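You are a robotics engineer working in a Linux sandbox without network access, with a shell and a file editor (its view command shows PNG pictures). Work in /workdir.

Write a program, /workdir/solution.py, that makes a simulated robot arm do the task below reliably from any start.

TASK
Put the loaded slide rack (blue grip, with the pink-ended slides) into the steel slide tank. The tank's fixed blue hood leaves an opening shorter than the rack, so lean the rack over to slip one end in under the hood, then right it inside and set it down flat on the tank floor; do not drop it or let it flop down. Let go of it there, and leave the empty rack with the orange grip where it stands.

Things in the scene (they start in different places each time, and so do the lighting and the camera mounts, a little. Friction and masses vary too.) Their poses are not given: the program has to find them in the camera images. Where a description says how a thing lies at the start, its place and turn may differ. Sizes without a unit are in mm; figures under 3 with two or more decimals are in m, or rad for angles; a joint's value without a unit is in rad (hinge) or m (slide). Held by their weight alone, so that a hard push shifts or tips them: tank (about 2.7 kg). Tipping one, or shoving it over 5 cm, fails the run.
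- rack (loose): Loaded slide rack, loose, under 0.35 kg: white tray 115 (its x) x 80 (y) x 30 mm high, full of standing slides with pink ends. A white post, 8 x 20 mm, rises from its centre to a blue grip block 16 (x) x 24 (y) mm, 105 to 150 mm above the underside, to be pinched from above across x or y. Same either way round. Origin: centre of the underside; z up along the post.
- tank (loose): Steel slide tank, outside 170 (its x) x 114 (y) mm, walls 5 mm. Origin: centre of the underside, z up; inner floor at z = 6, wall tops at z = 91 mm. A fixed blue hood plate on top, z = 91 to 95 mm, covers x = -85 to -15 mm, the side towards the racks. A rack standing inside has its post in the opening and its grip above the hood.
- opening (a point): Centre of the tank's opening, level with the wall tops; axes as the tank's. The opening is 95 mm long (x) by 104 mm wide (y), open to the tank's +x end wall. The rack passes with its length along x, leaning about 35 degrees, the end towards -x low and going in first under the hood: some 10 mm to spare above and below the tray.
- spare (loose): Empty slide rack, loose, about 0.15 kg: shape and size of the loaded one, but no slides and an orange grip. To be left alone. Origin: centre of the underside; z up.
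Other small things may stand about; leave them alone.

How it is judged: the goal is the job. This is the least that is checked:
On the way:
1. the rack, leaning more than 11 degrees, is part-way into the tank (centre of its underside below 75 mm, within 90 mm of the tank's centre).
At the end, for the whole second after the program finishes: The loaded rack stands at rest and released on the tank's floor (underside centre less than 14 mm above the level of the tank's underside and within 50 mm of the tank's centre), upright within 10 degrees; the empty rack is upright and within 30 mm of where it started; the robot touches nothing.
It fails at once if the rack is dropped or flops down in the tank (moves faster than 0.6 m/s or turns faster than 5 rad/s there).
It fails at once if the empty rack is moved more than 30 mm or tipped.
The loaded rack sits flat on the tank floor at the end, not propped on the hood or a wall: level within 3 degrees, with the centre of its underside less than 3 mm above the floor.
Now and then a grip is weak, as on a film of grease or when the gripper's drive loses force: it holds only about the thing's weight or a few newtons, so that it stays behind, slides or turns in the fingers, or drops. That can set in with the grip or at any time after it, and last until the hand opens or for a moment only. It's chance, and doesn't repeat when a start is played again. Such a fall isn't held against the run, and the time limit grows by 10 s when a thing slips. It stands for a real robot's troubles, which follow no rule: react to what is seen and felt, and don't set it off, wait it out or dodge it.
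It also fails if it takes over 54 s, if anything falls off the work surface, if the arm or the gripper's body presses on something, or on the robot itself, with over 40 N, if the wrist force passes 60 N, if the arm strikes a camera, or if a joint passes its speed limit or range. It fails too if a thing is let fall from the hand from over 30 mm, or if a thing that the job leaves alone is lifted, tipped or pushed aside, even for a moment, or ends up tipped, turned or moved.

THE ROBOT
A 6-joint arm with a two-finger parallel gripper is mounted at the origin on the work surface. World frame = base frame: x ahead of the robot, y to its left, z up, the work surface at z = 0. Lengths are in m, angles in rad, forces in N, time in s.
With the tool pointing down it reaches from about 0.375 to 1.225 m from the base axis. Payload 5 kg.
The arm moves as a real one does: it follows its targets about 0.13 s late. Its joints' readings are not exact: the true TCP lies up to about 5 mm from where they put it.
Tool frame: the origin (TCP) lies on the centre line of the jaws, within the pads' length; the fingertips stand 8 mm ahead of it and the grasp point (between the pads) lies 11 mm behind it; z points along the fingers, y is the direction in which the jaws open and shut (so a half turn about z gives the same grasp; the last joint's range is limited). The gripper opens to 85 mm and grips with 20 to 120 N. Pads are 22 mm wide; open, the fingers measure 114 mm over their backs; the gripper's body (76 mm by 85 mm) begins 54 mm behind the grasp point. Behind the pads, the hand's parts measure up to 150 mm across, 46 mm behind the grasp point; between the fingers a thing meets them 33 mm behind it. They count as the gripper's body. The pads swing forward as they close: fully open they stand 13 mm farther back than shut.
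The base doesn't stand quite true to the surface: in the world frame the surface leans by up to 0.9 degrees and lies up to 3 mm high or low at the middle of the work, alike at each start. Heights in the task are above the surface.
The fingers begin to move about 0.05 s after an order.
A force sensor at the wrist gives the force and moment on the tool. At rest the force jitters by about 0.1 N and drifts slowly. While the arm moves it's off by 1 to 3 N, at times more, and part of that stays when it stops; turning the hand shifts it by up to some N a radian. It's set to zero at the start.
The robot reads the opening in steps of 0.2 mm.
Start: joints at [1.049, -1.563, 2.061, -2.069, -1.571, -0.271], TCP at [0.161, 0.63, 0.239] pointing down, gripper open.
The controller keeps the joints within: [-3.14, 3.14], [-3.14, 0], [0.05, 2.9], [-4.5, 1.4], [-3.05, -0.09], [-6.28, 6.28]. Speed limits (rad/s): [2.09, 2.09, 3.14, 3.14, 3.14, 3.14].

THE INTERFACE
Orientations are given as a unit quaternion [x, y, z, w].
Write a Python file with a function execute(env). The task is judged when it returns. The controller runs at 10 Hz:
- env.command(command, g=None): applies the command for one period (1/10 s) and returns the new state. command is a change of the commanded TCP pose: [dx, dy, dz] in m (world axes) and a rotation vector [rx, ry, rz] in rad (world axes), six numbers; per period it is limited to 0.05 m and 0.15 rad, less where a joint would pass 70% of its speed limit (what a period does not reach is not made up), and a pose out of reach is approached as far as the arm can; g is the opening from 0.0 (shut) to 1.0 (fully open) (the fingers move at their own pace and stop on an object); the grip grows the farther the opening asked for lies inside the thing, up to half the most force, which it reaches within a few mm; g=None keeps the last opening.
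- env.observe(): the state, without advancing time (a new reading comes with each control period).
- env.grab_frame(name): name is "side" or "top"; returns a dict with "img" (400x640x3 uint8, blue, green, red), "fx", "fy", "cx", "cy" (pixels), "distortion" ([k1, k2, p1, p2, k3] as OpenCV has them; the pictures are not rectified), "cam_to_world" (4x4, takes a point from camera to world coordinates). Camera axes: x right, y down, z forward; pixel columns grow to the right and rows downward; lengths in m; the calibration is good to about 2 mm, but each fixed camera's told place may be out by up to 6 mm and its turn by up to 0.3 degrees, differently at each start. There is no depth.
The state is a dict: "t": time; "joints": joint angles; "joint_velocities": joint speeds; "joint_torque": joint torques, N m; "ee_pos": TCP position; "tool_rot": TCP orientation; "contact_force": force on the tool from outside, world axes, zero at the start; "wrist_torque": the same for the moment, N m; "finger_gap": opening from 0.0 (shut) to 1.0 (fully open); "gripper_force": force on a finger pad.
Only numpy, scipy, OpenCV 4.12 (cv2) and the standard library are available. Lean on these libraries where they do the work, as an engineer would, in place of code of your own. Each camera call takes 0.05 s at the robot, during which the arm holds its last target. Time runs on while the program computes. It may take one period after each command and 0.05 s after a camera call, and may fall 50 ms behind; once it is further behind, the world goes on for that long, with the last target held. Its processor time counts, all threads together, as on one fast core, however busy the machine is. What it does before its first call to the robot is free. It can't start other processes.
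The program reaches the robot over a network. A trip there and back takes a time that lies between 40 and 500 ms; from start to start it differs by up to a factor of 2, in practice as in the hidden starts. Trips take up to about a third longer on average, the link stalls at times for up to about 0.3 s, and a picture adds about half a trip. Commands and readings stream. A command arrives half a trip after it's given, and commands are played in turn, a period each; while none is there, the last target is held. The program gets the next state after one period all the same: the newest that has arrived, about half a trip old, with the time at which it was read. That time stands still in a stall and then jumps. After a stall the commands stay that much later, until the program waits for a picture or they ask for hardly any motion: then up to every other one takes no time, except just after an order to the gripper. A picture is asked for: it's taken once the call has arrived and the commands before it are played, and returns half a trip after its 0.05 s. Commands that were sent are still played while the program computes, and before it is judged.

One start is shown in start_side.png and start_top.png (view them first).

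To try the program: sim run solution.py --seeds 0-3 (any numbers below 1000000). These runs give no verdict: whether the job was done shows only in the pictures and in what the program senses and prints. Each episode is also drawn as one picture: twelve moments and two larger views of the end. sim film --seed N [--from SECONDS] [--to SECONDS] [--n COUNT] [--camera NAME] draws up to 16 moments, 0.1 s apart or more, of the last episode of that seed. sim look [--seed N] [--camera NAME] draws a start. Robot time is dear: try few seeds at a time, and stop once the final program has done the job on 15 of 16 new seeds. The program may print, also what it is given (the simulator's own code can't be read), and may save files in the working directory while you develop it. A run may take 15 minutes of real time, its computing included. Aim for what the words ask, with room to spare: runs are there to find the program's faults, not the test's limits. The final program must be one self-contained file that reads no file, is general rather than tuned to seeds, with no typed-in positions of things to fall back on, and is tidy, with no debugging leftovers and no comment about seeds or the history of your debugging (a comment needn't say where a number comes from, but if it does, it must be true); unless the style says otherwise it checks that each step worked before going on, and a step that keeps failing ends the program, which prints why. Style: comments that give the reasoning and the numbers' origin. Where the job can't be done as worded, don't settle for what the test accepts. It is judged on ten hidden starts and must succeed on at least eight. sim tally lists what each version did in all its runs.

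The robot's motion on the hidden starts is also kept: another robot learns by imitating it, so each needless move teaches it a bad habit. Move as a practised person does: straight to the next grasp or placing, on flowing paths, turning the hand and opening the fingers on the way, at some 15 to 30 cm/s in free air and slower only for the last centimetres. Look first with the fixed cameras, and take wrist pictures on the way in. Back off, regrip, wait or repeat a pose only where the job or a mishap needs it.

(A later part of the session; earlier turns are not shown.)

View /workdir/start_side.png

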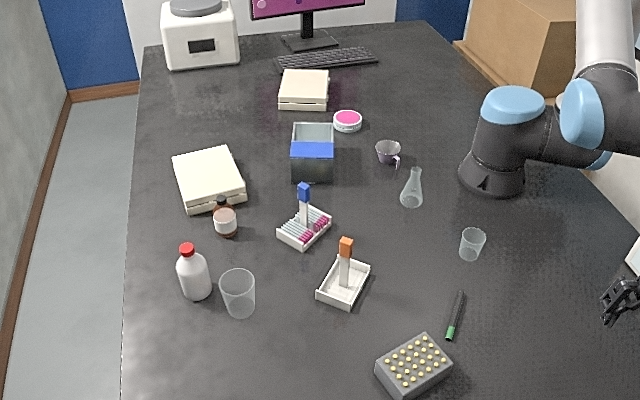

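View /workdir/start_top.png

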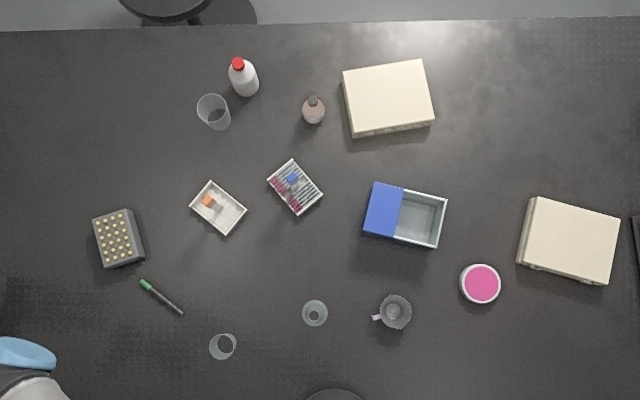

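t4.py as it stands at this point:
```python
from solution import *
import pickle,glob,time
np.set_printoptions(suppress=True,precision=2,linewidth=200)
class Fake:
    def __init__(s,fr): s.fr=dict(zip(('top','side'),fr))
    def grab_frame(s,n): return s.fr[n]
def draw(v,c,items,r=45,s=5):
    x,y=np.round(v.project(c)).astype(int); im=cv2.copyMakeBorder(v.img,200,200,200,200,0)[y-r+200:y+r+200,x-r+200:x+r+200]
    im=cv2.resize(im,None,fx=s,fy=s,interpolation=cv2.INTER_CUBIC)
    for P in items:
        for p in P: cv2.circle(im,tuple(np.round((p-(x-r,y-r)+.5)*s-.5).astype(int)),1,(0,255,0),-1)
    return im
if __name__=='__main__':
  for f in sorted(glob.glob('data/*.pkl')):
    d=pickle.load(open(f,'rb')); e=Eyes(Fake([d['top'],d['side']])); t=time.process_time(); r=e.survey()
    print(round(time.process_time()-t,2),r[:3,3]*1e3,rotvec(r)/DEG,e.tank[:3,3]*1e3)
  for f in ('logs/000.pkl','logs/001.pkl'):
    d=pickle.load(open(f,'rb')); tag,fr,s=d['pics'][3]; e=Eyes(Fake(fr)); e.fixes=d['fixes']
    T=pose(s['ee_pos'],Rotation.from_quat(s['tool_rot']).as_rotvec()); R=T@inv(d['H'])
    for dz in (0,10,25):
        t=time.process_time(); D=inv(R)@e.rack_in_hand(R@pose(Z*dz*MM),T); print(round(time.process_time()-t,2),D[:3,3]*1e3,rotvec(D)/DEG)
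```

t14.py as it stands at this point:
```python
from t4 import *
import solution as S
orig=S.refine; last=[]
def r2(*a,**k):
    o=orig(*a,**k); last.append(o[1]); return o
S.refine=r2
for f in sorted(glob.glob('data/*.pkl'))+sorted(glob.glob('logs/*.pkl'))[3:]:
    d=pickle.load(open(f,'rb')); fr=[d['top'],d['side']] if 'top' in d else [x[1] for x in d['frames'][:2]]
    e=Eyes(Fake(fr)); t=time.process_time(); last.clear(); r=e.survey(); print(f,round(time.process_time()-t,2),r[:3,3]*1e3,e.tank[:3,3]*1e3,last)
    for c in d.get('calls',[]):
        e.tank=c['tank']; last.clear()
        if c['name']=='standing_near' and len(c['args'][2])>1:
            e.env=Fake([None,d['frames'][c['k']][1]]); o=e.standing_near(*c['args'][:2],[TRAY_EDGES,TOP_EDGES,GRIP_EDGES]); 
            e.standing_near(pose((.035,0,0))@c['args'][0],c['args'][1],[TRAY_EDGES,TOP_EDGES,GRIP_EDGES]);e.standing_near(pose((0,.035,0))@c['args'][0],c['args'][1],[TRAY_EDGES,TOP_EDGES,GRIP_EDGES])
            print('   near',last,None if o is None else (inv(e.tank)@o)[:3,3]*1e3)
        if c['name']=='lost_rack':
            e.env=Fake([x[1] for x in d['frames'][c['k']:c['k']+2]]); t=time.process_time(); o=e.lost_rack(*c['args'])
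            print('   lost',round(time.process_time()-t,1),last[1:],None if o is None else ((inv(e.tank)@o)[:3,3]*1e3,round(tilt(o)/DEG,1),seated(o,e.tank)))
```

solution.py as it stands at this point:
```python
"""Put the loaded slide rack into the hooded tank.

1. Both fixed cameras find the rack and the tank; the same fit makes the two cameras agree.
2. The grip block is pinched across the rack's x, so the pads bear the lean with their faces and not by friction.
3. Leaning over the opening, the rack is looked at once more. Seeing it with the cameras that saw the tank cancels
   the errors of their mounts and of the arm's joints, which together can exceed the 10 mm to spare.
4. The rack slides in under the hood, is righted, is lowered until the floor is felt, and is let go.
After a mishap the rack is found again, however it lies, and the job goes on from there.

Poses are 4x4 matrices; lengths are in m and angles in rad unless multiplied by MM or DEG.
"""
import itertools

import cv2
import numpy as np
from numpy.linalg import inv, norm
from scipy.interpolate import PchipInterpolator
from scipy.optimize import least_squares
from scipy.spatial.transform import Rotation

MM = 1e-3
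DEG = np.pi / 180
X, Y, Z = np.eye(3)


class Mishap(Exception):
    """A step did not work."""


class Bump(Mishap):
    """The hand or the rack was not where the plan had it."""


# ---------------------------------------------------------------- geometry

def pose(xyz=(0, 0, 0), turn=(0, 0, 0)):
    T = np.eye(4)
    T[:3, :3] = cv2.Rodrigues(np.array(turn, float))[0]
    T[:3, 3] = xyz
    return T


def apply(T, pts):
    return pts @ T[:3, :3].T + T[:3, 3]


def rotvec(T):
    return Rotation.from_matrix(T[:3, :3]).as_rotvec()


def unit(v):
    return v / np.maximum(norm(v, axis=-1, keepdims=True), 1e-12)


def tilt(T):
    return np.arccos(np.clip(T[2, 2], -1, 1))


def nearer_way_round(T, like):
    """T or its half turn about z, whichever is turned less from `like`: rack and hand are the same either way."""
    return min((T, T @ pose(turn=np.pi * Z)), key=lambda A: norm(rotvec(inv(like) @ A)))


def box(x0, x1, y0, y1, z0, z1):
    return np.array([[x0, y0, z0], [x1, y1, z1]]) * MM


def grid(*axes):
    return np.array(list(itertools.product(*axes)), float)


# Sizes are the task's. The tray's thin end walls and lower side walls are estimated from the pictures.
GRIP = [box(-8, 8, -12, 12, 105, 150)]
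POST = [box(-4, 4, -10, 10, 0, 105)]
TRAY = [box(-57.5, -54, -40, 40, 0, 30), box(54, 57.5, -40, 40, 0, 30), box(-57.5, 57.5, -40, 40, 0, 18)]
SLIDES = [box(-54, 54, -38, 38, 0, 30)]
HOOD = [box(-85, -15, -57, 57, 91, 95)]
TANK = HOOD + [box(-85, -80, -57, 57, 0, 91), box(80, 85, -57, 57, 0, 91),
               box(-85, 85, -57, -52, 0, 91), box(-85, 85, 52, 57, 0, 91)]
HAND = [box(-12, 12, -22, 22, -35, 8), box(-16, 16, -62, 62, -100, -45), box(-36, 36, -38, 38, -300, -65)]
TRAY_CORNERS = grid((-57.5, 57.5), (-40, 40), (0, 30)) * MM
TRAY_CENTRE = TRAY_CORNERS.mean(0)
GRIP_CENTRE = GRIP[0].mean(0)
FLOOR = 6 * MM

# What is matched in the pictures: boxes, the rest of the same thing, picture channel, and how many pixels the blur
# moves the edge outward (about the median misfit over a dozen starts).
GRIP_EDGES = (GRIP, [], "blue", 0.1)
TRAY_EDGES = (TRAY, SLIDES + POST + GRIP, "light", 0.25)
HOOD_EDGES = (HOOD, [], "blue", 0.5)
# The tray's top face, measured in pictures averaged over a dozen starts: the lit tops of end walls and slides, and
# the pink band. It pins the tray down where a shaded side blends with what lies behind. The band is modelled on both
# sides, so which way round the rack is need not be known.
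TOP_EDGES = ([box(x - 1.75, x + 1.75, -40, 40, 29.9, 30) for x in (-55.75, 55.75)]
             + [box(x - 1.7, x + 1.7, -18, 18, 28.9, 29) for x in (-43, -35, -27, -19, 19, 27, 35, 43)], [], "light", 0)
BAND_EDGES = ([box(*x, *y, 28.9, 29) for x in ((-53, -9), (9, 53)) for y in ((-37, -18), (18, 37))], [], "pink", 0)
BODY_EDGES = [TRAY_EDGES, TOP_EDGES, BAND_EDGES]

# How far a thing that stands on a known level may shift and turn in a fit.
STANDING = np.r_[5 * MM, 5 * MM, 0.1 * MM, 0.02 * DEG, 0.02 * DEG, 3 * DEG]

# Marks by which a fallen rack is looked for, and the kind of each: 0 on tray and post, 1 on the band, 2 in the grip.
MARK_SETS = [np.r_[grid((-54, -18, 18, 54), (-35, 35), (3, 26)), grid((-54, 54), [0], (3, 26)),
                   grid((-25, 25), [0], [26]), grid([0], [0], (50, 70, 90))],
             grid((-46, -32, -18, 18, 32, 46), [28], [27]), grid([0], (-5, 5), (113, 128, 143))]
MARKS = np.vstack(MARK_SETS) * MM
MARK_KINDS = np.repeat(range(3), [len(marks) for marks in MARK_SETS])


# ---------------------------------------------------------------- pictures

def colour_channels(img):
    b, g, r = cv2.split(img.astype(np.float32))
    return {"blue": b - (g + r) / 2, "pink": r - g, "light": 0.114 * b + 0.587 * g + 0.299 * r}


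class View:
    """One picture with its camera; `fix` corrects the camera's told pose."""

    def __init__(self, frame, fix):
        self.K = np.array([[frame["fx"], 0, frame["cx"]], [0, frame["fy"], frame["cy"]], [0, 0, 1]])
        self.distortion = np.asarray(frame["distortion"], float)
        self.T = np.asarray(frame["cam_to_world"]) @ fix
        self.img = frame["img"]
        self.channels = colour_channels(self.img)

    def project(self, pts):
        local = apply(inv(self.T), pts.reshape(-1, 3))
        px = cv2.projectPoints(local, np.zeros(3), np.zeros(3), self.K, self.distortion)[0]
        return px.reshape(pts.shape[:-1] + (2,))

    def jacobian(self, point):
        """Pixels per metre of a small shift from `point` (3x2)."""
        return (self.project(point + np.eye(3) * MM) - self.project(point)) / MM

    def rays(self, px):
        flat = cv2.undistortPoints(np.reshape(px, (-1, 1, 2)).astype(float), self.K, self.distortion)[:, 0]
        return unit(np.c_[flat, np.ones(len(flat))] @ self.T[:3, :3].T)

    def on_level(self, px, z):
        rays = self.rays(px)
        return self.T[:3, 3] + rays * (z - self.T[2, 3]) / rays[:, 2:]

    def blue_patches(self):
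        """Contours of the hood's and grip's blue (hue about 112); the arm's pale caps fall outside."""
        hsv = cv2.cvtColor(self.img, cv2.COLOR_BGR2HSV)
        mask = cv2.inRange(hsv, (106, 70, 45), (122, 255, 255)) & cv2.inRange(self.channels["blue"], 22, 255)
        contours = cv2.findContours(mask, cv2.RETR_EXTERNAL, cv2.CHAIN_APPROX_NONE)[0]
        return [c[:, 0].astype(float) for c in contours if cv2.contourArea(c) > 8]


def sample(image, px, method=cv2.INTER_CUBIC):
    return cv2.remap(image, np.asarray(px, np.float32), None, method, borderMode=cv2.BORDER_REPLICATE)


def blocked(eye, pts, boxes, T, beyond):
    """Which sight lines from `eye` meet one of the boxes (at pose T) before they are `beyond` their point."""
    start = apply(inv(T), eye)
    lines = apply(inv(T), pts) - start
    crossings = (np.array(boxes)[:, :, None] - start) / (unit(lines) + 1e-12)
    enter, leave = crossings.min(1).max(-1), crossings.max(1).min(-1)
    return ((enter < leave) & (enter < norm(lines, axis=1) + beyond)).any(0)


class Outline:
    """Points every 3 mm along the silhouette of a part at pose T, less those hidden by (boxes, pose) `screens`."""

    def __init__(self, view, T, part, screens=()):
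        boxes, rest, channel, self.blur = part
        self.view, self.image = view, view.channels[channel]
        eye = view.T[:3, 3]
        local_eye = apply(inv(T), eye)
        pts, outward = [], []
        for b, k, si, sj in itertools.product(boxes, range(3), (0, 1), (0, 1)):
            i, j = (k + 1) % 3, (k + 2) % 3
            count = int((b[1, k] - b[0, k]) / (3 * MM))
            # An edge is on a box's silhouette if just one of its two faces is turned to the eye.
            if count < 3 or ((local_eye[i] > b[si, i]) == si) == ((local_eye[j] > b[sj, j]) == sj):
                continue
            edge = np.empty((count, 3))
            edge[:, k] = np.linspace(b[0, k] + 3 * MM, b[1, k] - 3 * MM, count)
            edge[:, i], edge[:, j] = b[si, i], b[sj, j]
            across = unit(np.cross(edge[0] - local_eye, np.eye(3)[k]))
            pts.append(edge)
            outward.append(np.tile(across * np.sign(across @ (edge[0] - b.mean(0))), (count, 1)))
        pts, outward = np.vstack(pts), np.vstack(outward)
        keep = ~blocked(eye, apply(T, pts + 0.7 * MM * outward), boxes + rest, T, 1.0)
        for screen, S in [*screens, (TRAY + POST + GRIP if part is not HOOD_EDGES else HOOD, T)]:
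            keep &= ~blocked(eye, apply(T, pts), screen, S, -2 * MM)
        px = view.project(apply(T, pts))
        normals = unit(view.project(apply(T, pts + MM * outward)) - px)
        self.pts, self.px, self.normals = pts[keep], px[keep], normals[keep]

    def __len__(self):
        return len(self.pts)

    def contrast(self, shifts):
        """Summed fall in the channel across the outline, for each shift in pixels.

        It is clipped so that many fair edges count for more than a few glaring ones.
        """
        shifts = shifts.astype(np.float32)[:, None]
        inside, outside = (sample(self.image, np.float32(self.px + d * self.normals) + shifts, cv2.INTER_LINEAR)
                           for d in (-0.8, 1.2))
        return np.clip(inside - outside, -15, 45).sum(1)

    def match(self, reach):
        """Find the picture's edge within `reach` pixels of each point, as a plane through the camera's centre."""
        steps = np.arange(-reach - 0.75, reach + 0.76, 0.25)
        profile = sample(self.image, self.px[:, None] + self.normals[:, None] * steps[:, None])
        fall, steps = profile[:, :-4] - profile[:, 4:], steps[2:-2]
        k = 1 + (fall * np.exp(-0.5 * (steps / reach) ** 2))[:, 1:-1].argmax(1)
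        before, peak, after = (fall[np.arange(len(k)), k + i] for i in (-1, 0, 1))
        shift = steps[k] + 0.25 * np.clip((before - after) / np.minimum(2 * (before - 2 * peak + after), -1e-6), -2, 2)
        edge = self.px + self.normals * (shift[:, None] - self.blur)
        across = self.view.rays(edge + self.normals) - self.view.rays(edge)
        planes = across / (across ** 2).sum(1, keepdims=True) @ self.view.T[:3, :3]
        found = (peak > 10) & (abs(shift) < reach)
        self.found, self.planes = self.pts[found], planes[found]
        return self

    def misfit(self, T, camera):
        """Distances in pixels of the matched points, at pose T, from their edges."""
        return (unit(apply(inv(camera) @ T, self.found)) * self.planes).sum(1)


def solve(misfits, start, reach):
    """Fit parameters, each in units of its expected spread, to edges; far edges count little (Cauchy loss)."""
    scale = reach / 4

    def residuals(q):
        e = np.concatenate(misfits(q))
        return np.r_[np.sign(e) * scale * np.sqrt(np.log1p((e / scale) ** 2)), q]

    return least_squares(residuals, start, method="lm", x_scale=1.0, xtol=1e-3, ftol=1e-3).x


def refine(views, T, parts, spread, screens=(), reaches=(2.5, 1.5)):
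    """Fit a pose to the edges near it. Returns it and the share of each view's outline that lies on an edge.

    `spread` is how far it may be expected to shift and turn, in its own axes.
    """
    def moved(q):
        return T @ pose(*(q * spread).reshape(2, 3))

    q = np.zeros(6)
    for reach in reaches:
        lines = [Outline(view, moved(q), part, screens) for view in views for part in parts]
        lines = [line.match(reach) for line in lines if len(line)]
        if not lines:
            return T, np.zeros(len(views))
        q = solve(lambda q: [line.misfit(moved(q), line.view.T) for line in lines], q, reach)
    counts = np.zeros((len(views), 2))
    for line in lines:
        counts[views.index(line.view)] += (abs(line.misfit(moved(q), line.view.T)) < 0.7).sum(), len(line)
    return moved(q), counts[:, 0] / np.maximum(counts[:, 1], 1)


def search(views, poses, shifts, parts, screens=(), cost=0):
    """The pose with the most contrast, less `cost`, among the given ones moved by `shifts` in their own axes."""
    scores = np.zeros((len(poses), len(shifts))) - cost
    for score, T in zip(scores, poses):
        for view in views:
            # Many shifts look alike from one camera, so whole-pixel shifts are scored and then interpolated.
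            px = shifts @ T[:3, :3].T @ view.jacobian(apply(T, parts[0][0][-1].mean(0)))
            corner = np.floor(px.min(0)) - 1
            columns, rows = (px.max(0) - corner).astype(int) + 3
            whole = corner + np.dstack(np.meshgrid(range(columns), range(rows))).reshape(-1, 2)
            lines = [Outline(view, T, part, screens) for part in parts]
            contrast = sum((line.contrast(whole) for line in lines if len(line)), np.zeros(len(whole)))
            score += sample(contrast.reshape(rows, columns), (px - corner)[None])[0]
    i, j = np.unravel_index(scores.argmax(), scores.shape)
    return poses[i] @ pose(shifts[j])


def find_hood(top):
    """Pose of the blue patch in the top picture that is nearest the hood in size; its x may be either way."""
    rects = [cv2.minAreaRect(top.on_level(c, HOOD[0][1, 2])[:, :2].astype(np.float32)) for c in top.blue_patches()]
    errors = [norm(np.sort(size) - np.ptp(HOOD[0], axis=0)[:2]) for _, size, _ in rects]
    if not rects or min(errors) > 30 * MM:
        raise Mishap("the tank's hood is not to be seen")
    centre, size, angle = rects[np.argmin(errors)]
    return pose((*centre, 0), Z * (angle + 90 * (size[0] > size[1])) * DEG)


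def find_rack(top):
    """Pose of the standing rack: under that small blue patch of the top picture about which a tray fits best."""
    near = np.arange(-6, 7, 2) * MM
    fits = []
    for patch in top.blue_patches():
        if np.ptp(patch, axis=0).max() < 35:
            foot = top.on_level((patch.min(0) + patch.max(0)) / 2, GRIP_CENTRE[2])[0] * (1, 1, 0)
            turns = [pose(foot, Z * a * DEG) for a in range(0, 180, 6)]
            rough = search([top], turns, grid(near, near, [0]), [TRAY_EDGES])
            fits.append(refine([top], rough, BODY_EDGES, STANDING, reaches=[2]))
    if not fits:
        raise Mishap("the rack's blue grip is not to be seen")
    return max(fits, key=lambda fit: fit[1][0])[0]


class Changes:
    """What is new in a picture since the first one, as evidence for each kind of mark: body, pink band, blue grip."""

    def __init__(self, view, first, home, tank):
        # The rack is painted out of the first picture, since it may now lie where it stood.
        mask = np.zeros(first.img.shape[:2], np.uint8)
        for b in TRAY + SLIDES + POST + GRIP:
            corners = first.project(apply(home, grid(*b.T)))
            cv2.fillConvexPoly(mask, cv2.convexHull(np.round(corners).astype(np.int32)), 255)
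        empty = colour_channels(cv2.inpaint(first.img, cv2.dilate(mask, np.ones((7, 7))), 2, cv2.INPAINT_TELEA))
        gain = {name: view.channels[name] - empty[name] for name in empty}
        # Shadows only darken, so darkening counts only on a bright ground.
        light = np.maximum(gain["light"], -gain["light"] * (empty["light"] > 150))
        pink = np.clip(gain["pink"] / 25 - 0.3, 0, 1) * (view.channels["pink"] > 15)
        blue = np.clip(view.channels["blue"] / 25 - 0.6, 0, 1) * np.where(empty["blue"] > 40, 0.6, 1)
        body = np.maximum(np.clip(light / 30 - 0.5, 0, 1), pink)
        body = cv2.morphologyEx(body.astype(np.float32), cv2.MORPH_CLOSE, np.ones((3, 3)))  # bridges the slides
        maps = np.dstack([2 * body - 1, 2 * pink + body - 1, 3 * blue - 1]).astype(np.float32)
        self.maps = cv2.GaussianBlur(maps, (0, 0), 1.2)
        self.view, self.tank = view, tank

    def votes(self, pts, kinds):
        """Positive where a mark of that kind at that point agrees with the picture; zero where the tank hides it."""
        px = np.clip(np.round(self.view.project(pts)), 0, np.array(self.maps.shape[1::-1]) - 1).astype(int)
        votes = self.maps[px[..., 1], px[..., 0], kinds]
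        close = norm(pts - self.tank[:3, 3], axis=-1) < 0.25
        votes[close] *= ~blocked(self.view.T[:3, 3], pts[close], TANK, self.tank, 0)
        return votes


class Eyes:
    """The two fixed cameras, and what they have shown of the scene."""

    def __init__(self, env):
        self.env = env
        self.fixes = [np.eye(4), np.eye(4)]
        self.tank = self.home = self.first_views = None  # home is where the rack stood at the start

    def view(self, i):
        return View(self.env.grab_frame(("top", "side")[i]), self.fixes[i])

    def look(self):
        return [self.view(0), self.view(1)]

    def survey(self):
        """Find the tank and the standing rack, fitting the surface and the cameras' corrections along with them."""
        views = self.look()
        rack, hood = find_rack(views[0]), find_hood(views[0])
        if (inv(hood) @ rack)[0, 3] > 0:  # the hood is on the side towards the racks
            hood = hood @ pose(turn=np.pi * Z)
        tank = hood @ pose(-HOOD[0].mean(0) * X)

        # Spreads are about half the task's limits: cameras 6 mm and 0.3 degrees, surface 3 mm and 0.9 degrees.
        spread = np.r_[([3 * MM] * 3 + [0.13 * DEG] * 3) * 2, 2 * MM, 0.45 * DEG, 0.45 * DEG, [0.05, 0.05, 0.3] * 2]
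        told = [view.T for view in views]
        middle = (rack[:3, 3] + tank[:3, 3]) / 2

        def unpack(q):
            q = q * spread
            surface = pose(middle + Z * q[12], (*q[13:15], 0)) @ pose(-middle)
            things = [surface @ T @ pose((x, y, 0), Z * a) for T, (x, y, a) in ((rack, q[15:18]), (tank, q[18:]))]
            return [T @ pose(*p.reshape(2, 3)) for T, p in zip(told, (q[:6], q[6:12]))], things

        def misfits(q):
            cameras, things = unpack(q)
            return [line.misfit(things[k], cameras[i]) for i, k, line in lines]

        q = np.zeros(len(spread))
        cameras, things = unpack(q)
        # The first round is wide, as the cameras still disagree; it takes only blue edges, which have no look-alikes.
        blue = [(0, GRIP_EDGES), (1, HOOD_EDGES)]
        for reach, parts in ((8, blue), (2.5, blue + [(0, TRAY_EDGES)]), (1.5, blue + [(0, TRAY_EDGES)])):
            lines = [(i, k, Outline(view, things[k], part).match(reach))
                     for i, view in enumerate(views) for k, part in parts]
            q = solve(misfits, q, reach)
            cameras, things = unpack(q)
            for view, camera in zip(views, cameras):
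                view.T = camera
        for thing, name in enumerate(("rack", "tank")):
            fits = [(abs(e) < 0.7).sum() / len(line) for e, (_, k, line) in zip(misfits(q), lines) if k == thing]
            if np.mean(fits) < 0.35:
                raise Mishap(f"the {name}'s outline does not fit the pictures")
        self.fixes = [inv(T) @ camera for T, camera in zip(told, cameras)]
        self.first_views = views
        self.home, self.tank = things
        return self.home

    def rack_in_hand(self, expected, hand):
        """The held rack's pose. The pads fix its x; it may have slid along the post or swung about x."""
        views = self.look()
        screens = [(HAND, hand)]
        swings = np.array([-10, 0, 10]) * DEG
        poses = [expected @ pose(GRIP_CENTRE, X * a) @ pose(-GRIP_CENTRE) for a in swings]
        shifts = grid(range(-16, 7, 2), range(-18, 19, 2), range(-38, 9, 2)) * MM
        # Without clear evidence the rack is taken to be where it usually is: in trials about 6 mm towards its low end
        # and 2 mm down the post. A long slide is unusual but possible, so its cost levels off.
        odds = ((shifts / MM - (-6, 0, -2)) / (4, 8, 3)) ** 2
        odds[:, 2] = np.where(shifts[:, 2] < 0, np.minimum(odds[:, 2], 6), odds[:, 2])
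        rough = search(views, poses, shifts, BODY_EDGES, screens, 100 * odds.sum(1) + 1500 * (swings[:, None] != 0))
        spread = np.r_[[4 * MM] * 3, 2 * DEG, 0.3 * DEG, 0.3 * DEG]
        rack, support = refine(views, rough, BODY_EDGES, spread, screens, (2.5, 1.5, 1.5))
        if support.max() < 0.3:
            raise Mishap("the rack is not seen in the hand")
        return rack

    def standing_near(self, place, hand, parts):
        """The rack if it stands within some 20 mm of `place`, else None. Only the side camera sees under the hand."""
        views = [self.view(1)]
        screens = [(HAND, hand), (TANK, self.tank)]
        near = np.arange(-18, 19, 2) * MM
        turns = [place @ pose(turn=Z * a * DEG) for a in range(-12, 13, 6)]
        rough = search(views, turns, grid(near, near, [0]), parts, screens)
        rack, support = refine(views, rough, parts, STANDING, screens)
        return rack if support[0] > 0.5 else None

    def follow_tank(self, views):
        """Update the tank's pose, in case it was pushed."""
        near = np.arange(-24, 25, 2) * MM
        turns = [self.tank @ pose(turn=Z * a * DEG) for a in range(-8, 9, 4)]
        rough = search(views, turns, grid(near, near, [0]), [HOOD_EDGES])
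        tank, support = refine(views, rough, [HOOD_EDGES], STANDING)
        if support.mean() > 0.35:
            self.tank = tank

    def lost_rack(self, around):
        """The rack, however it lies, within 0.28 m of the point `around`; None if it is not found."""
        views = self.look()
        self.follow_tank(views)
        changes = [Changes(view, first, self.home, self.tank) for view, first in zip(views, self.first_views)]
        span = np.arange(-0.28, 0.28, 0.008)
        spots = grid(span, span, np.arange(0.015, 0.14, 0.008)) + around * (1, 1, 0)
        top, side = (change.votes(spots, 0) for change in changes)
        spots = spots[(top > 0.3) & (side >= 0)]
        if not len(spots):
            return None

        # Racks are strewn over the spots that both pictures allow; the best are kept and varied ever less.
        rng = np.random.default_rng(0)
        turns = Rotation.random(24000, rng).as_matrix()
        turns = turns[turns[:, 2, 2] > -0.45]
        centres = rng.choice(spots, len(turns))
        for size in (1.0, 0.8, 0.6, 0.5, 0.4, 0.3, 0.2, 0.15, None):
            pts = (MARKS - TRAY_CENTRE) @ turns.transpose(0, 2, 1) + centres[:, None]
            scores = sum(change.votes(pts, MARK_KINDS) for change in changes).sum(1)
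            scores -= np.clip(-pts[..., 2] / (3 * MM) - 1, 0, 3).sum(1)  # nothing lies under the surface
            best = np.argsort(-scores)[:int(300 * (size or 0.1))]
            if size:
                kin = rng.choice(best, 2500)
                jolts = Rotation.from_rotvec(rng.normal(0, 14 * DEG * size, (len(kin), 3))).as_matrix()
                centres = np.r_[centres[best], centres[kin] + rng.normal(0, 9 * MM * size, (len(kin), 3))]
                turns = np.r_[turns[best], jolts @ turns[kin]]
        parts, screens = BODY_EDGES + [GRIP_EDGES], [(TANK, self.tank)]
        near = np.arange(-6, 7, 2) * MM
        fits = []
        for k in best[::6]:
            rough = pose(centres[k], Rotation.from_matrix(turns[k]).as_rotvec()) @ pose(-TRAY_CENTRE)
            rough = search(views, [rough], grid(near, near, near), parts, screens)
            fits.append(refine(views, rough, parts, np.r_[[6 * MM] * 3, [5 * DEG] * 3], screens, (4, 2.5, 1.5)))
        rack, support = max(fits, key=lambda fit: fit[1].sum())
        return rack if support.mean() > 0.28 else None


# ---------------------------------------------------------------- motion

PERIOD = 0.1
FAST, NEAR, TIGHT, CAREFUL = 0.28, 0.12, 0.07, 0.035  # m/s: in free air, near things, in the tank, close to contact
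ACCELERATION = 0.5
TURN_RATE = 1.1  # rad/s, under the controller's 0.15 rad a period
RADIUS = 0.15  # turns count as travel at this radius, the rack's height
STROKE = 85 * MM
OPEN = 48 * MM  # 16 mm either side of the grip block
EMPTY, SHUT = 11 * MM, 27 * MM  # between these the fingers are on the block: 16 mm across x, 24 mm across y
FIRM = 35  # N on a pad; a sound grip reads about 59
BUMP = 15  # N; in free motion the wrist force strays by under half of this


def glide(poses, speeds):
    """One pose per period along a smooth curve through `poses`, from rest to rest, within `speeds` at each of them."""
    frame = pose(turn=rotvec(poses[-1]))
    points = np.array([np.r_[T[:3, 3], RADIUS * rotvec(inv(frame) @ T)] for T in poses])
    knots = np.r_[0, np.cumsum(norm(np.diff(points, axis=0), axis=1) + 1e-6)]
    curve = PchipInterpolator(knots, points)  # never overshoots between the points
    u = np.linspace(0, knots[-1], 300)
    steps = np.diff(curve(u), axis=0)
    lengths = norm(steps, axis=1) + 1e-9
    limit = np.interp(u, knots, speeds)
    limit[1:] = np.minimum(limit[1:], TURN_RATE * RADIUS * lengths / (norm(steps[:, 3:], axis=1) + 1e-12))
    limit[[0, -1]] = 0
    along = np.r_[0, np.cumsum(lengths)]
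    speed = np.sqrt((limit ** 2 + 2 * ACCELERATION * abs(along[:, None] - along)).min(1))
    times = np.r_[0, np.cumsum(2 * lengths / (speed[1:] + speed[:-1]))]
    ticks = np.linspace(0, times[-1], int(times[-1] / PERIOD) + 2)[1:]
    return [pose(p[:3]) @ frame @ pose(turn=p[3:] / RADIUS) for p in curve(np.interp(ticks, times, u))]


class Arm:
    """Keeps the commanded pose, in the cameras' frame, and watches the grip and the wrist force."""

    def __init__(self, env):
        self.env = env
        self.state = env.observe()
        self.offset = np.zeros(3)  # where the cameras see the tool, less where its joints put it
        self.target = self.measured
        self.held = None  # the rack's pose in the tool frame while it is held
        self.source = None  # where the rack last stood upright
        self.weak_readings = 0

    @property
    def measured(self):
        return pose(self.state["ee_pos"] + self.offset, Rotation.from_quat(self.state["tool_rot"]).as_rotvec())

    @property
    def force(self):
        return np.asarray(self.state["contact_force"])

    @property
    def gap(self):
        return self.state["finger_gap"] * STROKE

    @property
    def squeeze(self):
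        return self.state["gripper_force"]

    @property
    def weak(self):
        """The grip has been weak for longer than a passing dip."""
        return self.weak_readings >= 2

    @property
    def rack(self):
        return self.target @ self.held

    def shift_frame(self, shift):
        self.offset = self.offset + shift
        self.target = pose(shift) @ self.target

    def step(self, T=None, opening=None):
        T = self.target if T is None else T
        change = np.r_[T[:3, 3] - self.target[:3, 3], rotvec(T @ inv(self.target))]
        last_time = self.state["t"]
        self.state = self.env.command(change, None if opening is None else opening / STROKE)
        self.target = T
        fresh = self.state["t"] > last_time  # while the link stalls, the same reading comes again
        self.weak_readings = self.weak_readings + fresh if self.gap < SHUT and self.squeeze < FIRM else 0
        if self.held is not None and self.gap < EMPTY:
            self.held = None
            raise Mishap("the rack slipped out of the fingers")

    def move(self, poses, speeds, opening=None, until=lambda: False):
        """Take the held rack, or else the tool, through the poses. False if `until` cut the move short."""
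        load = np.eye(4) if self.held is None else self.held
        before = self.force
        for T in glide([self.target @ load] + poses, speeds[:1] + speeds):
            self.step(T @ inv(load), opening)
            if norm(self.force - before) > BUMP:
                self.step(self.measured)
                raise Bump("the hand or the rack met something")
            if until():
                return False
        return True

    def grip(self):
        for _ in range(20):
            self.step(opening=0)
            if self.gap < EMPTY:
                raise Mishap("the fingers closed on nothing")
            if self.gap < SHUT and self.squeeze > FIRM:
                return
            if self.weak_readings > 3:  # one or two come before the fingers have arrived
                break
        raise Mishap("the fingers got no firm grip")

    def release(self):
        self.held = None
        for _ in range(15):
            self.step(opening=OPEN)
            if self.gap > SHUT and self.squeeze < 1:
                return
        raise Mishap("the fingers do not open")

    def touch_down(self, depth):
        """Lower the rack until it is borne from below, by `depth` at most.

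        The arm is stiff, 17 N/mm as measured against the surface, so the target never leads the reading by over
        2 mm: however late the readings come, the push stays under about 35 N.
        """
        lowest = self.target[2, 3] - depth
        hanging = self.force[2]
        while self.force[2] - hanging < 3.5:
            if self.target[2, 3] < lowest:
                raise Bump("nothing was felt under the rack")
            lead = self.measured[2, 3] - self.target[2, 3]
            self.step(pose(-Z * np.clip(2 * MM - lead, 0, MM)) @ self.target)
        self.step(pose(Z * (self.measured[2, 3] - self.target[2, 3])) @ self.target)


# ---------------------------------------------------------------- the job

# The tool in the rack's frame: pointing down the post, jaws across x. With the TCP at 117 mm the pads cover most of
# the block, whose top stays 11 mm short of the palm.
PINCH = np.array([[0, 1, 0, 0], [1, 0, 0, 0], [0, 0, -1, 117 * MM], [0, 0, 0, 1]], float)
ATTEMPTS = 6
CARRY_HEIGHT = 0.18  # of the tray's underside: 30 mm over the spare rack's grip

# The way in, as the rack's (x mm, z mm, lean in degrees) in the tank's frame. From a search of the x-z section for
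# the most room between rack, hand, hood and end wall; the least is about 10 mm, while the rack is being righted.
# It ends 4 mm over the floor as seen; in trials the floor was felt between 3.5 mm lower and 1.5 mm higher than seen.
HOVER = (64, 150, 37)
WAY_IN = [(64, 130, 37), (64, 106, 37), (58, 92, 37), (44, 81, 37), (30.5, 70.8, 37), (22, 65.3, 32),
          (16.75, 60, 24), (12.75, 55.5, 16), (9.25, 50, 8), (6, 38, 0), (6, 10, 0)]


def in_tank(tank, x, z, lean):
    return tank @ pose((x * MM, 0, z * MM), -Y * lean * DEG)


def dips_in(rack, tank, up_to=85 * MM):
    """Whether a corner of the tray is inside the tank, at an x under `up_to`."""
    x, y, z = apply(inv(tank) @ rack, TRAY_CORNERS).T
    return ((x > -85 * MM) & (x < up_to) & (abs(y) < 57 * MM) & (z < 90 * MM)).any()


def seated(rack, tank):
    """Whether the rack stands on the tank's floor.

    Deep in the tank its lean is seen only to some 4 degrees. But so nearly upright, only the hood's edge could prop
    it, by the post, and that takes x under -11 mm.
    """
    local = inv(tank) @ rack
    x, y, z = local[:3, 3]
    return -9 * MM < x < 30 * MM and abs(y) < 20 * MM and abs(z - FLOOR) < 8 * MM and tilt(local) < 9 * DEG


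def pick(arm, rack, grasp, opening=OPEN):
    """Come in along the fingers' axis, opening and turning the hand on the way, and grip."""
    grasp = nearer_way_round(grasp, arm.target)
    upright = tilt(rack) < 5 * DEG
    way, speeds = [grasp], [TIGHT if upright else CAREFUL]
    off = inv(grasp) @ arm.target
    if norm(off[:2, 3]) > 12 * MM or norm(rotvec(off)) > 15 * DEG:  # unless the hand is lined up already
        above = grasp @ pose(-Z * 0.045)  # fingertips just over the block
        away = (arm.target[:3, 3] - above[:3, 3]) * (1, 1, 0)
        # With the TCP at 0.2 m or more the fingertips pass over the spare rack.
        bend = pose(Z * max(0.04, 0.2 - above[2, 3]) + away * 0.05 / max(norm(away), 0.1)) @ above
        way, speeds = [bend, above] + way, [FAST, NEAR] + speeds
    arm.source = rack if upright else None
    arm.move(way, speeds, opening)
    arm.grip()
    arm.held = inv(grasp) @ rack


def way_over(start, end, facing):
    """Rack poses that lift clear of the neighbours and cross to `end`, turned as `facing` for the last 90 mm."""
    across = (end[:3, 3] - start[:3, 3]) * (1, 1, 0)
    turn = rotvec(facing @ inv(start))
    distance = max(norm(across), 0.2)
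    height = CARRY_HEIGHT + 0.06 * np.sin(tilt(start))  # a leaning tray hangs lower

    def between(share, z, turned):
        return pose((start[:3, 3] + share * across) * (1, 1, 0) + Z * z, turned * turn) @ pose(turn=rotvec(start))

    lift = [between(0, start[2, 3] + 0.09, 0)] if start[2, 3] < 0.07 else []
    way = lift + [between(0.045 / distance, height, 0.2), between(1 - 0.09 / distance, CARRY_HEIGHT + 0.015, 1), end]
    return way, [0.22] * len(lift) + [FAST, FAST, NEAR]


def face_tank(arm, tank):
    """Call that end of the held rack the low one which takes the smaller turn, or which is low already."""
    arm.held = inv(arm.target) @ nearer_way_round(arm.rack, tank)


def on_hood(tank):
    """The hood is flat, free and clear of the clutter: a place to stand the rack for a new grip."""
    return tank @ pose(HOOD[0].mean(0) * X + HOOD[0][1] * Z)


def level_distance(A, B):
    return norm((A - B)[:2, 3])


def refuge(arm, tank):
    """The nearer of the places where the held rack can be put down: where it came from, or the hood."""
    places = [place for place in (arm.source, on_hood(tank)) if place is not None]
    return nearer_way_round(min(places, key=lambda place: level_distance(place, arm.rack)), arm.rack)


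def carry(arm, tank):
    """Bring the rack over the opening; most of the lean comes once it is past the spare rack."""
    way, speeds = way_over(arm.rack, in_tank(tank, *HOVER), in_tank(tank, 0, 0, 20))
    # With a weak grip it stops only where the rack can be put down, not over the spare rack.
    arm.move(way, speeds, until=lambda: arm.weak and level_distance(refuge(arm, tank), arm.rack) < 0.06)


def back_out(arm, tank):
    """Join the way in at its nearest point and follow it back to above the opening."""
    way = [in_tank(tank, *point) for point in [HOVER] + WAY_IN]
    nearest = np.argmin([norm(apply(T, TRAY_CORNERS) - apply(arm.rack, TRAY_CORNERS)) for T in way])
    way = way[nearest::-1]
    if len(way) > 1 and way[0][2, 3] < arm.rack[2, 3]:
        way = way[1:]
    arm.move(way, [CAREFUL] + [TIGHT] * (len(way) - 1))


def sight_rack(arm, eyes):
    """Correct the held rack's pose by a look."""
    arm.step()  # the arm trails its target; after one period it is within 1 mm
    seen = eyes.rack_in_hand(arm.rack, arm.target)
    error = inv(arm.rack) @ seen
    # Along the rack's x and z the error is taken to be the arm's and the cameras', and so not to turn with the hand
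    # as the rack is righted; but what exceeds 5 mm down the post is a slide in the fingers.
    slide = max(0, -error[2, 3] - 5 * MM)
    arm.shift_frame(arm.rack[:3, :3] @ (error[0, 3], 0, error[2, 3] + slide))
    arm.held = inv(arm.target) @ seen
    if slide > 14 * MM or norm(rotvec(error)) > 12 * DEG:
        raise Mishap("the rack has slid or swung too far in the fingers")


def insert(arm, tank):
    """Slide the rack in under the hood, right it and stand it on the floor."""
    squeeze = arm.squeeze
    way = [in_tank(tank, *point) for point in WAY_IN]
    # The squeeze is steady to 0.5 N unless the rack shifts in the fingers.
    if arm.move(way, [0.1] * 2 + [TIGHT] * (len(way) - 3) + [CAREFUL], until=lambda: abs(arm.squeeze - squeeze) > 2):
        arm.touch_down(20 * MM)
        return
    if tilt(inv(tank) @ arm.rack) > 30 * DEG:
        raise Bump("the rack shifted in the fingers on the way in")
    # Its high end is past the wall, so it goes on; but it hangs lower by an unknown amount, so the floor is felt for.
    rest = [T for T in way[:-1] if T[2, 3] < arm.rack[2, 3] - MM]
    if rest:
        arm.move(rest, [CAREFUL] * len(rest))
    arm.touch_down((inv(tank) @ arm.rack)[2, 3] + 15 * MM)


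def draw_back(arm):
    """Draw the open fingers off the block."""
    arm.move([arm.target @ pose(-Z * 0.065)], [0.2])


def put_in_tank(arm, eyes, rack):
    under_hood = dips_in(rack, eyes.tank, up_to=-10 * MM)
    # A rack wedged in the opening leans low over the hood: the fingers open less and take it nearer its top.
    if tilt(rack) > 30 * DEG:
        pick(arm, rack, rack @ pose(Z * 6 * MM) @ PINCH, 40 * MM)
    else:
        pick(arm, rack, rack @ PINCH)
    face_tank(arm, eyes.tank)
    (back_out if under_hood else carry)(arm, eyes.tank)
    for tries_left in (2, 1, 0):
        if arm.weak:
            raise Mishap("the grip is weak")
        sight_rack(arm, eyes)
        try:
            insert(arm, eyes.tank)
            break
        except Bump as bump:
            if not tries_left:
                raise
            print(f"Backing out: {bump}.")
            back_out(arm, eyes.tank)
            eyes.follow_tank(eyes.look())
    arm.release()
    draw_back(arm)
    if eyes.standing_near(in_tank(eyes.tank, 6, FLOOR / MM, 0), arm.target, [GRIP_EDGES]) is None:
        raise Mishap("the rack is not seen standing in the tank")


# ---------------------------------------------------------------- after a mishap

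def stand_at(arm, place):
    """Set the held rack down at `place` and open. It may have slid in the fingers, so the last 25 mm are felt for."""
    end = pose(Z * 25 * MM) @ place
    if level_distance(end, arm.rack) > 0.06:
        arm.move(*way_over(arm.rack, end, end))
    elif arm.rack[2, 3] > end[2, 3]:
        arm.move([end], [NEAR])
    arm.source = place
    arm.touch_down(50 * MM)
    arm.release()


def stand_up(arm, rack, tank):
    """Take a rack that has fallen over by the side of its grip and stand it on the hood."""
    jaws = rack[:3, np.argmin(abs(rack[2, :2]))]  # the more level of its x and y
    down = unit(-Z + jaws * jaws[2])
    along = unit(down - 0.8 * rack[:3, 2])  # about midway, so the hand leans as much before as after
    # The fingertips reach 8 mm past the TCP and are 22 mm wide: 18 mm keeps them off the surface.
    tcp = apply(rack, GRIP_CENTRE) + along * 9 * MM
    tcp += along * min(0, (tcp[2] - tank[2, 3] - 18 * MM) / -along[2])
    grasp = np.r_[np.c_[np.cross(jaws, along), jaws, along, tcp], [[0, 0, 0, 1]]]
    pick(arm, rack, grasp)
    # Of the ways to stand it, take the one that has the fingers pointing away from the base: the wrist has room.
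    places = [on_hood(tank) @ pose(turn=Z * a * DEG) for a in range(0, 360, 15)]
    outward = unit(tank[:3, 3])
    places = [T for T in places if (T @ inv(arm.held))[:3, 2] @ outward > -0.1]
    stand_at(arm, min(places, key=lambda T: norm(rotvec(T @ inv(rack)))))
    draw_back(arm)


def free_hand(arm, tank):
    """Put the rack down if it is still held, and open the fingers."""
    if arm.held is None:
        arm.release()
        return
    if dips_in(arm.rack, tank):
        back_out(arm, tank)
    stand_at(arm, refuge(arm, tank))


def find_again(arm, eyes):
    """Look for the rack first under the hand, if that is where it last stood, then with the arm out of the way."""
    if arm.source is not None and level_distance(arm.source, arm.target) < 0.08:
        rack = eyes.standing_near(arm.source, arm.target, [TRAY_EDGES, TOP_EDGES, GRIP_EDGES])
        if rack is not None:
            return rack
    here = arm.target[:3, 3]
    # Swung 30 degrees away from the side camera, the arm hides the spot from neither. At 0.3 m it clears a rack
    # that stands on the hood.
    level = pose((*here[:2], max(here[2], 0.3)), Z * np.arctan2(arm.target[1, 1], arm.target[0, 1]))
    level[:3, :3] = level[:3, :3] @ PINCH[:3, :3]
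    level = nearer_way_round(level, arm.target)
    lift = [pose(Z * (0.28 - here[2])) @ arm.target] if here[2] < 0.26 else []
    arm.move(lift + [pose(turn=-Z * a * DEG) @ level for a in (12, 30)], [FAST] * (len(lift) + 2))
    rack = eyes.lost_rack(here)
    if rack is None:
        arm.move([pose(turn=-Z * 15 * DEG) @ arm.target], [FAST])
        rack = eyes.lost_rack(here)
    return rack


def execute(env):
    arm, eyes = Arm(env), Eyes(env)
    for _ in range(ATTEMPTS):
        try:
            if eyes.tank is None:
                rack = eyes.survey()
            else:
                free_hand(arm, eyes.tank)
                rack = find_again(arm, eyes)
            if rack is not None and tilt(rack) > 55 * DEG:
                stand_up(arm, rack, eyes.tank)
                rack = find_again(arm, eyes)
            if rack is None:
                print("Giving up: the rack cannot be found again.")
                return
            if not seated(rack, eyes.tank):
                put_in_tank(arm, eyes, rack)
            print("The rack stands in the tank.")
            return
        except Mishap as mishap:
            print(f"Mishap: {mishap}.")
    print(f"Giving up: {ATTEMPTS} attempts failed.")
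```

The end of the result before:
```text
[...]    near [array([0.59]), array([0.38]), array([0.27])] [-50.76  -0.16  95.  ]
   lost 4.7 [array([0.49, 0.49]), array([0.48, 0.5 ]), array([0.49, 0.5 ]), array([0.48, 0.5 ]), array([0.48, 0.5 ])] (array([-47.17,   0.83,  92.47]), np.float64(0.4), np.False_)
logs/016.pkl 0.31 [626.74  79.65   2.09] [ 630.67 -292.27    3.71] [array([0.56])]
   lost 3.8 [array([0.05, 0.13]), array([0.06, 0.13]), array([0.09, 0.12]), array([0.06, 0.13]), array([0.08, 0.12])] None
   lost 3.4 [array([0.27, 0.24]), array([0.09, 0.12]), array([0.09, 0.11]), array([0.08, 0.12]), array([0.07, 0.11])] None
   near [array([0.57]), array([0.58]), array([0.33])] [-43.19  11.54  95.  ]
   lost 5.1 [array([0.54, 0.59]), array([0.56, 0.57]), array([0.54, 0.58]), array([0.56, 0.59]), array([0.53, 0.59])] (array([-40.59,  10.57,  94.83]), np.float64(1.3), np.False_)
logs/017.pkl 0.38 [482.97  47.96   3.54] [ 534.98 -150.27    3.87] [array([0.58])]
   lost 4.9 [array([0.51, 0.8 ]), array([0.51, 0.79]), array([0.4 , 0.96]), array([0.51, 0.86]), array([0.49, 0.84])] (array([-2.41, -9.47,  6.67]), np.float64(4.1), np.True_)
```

```bash
cd /workdir; cat > t15.py <<'E'
from t4 import *
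d=pickle.load(open('logs/016.pkl','rb')); e=Eyes(Fake([x[1] for x in d['frames'][:2]])); e.survey(); rows=[]
for c in [c for c in d['calls'] if c['name']=='lost_rack'][:2]:
    e.env=Fake([x[1] for x in d['frames'][c['k']:c['k']+2]]); V=e.look(); print(c['args'])
    for v,f in zip(V,e.first_views):
        m=Changes(v,f,e.home,e.tank).maps
        rows.append(np.hstack([v.img,np.clip((m[...,[2,0,1]]+1)*100,0,255).astype(np.uint8)]))
cv2.imwrite('pics/z.png',np.vstack(rows))
E
python3 t15.py
```

View /workdir/pics/z.png

```text
(array([ 0.63, -0.25,  0.29]),)
(array([ 0.63, -0.25,  0.29]),)
```

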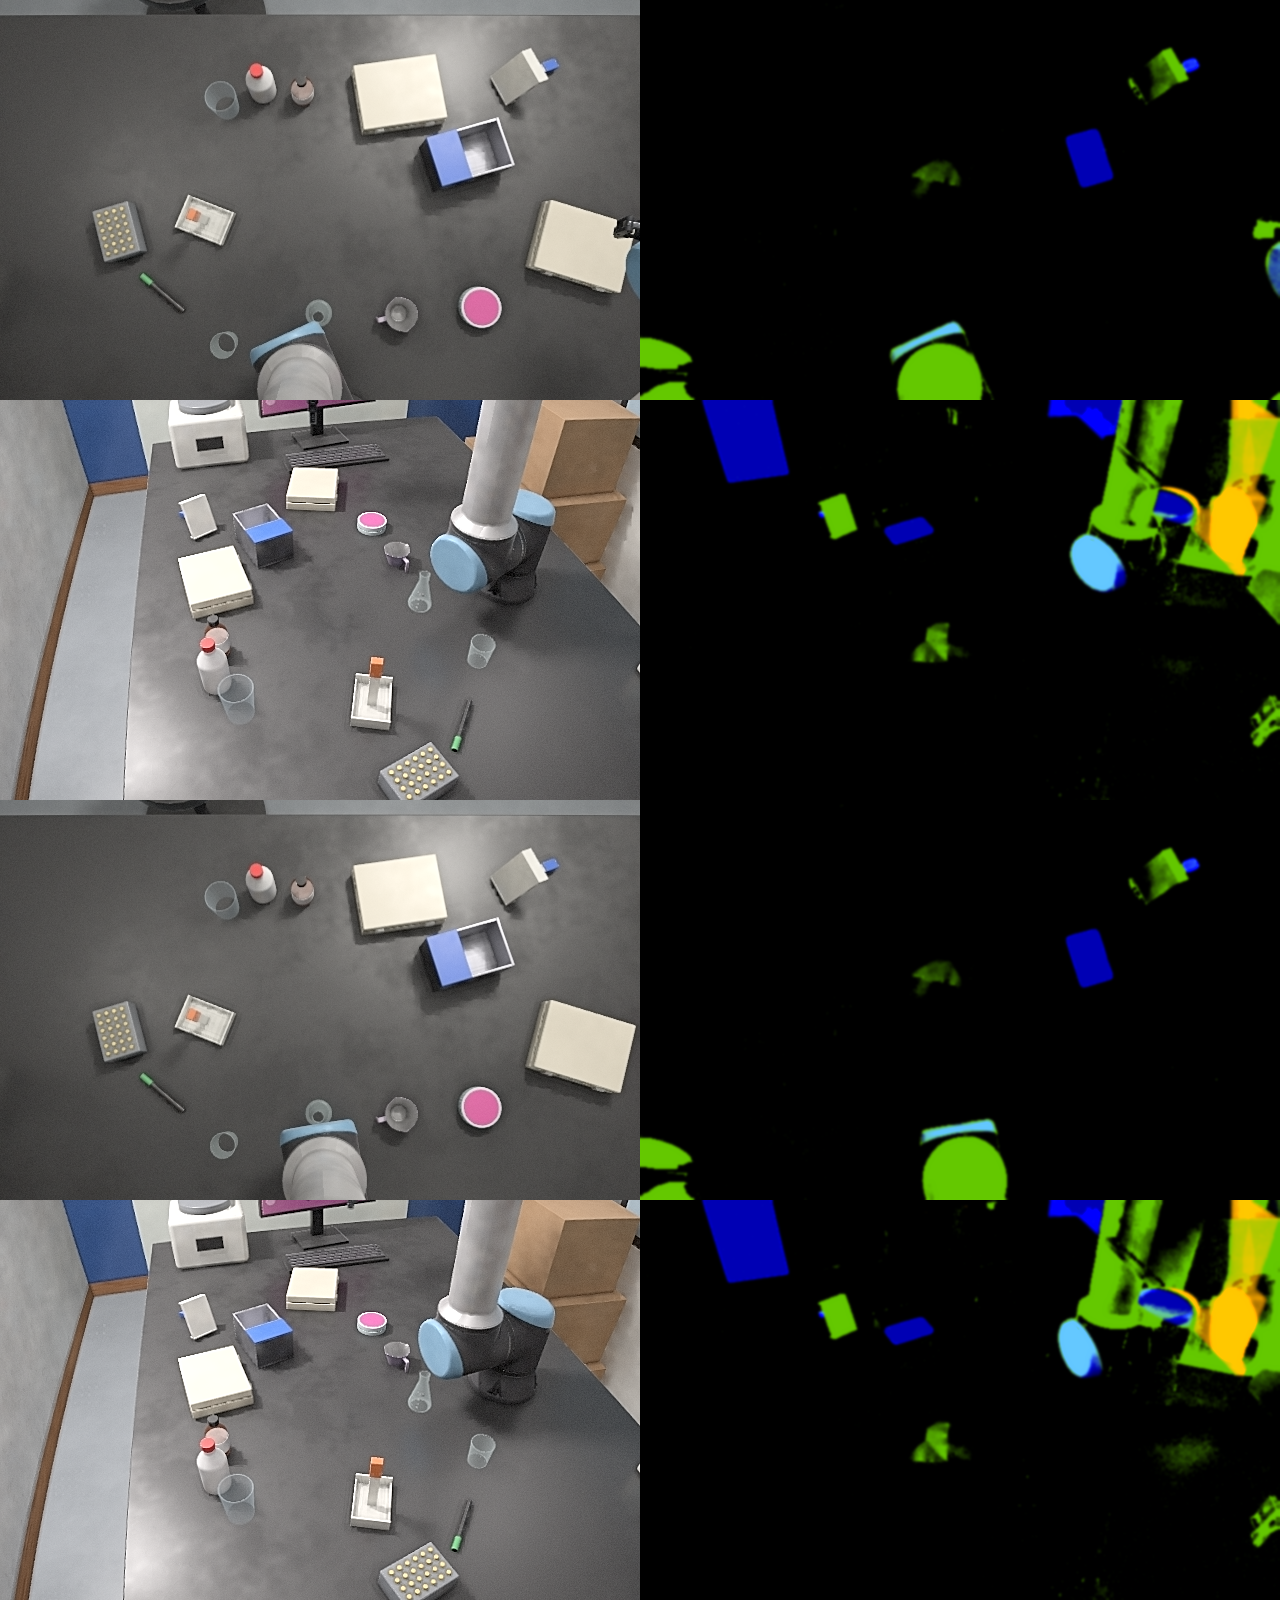

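```bash
cd /workdir; python3 - <<'E'
s=open('solution.py').read()
def rep(a,b):
    global s
    assert s.count(a)==1,(s.count(a),a)
    s=s.replace(a,b)
def between(a,b,new):
    global s
    i=s.index(a); j=s.index(b,i); s=s[:i]+new+s[j:]
between("def refine(","def search(",'''def refine(views, T, parts, spread, screens=(), reaches=(2.5, 1.5)):
    """Fit a pose to the edges near it; `spread` is how far it may be expected to shift and turn, in its own axes."""
    def moved(q):
        return T @ pose(*(q * spread).reshape(2, 3))

    q = np.zeros(6)
    for reach in reaches:
        lines = [Outline(view, moved(q), part, screens) for view in views for part in parts]
        lines = [line.match(reach) for line in lines if len(line)]
        if lines:
            q = solve(lambda q: [line.misfit(moved(q), line.view.T) for line in lines], q, reach)
    return moved(q)


def support(view, T, parts, screens=()):
    """The share of the parts' visible outline that lies within 0.8 pixels of an edge."""
    lines = [Outline(view, T, part, screens) for part in parts]
    on_edge = sum((abs(line.match(1.5).misfit(T, view.T)) < 0.8).sum() for line in lines if len(line))
    return on_edge / max(sum(map(len, lines)), 1)


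''')
rep("return max(fits, key=lambda fit: fit[1][0])[0]","return max(fits, key=lambda rack: support(top, rack, BODY_EDGES))")
between("        for thing, name in enumerate","        self.fixes = [inv",'''        for T, part, name in zip(things, (TRAY_EDGES, HOOD_EDGES), ("rack", "tank")):
            if np.mean([support(view, T, [part]) for view in views]) < 0.35:
                raise Mishap(f"the {name}'s outline does not fit the pictures")
''')
rep('''        rack, support = refine(views, rough, BODY_EDGES, spread, screens, (2.5, 1.5, 1.5))
        if support.max() < 0.3:''','''        rack = refine(views, rough, BODY_EDGES, spread, screens, (2.5, 1.5, 1.5))
        if max(support(view, rack, BODY_EDGES, screens) for view in views) < 0.3:''')
rep('''        rack, support = refine(views, rough, parts, STANDING, screens)
        return rack if support[0] > 0.5 else None''','''        rack = refine(views, rough, parts, STANDING, screens)
        # Every part must fit: the slides alone would fit as well one slide farther on.
        return rack if all(support(views[0], rack, [part], screens) > 0.45 for part in parts) else None''')
rep('''        tank, support = refine(views, rough, [HOOD_EDGES], STANDING)
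        if support.mean() > 0.35:''','''        tank = refine(views, rough, [HOOD_EDGES], STANDING)
        if np.mean([support(view, tank, [HOOD_EDGES]) for view in views]) > 0.35:''')
between("        span = np.arange(-0.28","# ---------------------------------------------------------------- motion",'''        parts, screens = BODY_EDGES + [GRIP_EDGES], [(TANK, self.tank)]
        near = np.arange(-6, 7, 2) * MM
        best, best_support = None, 0.3
        for rough in likely_racks(changes, around):
            rough = search(views, [rough], grid(near, near, near), parts, screens)
            rack = refine(views, rough, parts, np.r_[[6 * MM] * 3, [5 * DEG] * 3], screens, (4, 2.5, 1.5))
            share = np.mean([support(view, rack, parts, screens) for view in views])
            if share > best_support:
                best, best_support = rack, share
        return best


''')
rep("class Eyes:\n",'''def likely_racks(changes, around):
    """A few rough poses of a fallen rack. Racks are strewn where both pictures changed; the best are bred on."""
    span = np.arange(-0.28, 0.28, 0.008)
    spots = grid(span, span, np.arange(0.015, 0.14, 0.008)) + around * (1, 1, 0)
    top, side = (change.votes(spots, 0) for change in changes)
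    spots = spots[(top > 0) & (side >= 0)]
    if not len(spots):
        return []
    rng = np.random.default_rng(0)
    turns = Rotation.random(150000, rng).as_matrix()
    centres = rng.choice(spots, len(turns))
    # The small grip is rarely hit by chance, so a first cheap round goes by it alone.
    grips = centres + turns @ (GRIP_CENTRE - TRAY_CENTRE)
    best = np.argsort(-changes[0].votes(grips, 2) - changes[1].votes(grips, 2) + 9 * (grips[:, 2] < 0))[:4000]
    centres, turns = centres[best], turns[best]
    for size in (1.0, 0.8, 0.6, 0.5, 0.4, 0.3, 0.2, 0.15, 0):
        pts = (MARKS - TRAY_CENTRE) @ turns.transpose(0, 2, 1) + centres[:, None]
        scores = sum(change.votes(pts, MARK_KINDS) for change in changes).sum(1)
        scores -= np.clip(-pts[..., 2] / (3 * MM) - 1, 0, 3).sum(1)  # nothing lies under the surface
        best = np.argsort(-scores)[:max(30, int(300 * size))]
        kin = rng.choice(best, 1500)
        jolts = Rotation.from_rotvec(rng.normal(0, 14 * DEG * size, (len(kin), 3))).as_matrix()
        centres = np.r_[centres[best], centres[kin] + rng.normal(0, 9 * MM * size, (len(kin), 3))]
        turns = np.r_[turns[best], jolts @ turns[kin]]
    return [pose(centres[k], Rotation.from_matrix(turns[k]).as_rotvec()) @ pose(-TRAY_CENTRE) for k in (0, 9, 19, 29)]


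class Eyes:
''')
rep('''        empty = colour_channels(cv2.inpaint(first.img, cv2.dilate(mask, np.ones((7, 7))), 2, cv2.INPAINT_TELEA))
''','''        mask = cv2.dilate(mask, np.ones((7, 7)))
        empty = colour_channels(cv2.inpaint(first.img, mask, 2, cv2.INPAINT_TELEA))
        empty["light"] += 25 * (mask > 0)  # the paint is drawn from the rack's shadow, so it is too dark
''')
rep("np.clip(light / 30 - 0.5, 0, 1)","np.clip(light / 20 - 0.4, 0, 1)")
open('solution.py','w').write(s)
E
cp solution.py program.py; awk 'length>120' solution.py
python3 - <<'E'
s=open('/workdir/t14.py').read()
s=s.replace("orig=S.refine","orig=S.support").replace("last.append(o[1])","last.append(round(float(o),2))").replace("S.refine=r2","S.support=r2")
open('/workdir/t14.py','w').write(s)
E
OMP_NUM_THREADS=1 python3 t14.py | grep -v 'logs/00'
```

```text
data/000.pkl 0.3 [498.19 186.31   2.54] [ 522.82 -109.76    2.33] [0.48, 0.96, 1.0, 1.0, 1.0]
data/001.pkl 0.37 [443.56 198.17   0.42] [ 481.5  -163.96    2.7 ] [0.52, 0.9, 0.68, 1.0, 0.98]
data/002.pkl 0.35 [457.74 214.1    1.48] [ 515.98 -131.81    1.39] [0.56, 0.51, 0.67, 1.0, 0.92]
data/003.pkl 0.29 [484.02 304.7   -0.15] [ 581.26 -206.34    2.14] [0.6, 0.89, 0.96, 1.0, 1.0]
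data/004.pkl 0.34 [593.53 208.54   0.57] [ 605.16 -285.72    2.61] [0.47, 0.84, 0.92, 1.0, 1.0]
data/005.pkl 0.29 [491.69 -47.65   2.65] [ 554.53 -245.41    2.57] [0.71, 0.98, 0.96, 1.0, 1.0]
data/006.pkl 0.35 [662.01  56.36   0.47] [ 449.23 -296.91    3.86] [0.55, 0.9, 0.77, 1.0, 1.0]
data/007.pkl 0.34 [484.8  193.06   0.27] [ 441.87 -280.82    3.36] [0.6, 0.82, 0.91, 1.0, 1.0]
data/008.pkl 0.33 [596.07 148.96   0.56] [ 483.63 -215.7     4.41] [0.62, 1.0, 0.83, 1.0, 0.98]
data/009.pkl 0.36 [601.24  40.73   0.49] [ 603.99 -229.22   -0.75] [0.58, 0.97, 0.97, 1.0, 0.99]
Traceback (most recent call last):
  File "/workdir/t14.py", line 9, in <module>
    e=Eyes(Fake(fr)); t=time.process_time(); last.clear(); r=e.survey(); print(f,round(time.process_time()-t,2),r[:3,3]*1e3,e.tank[:3,3]*1e3,last)
                                                             ~~~~~~~~^^
  File "/workdir/solution.py", line 410, in survey
    raise Mishap(f"the {name}'s outline does not fit the pictures")
solution.Mishap: the rack's outline does not fit the pictures
```

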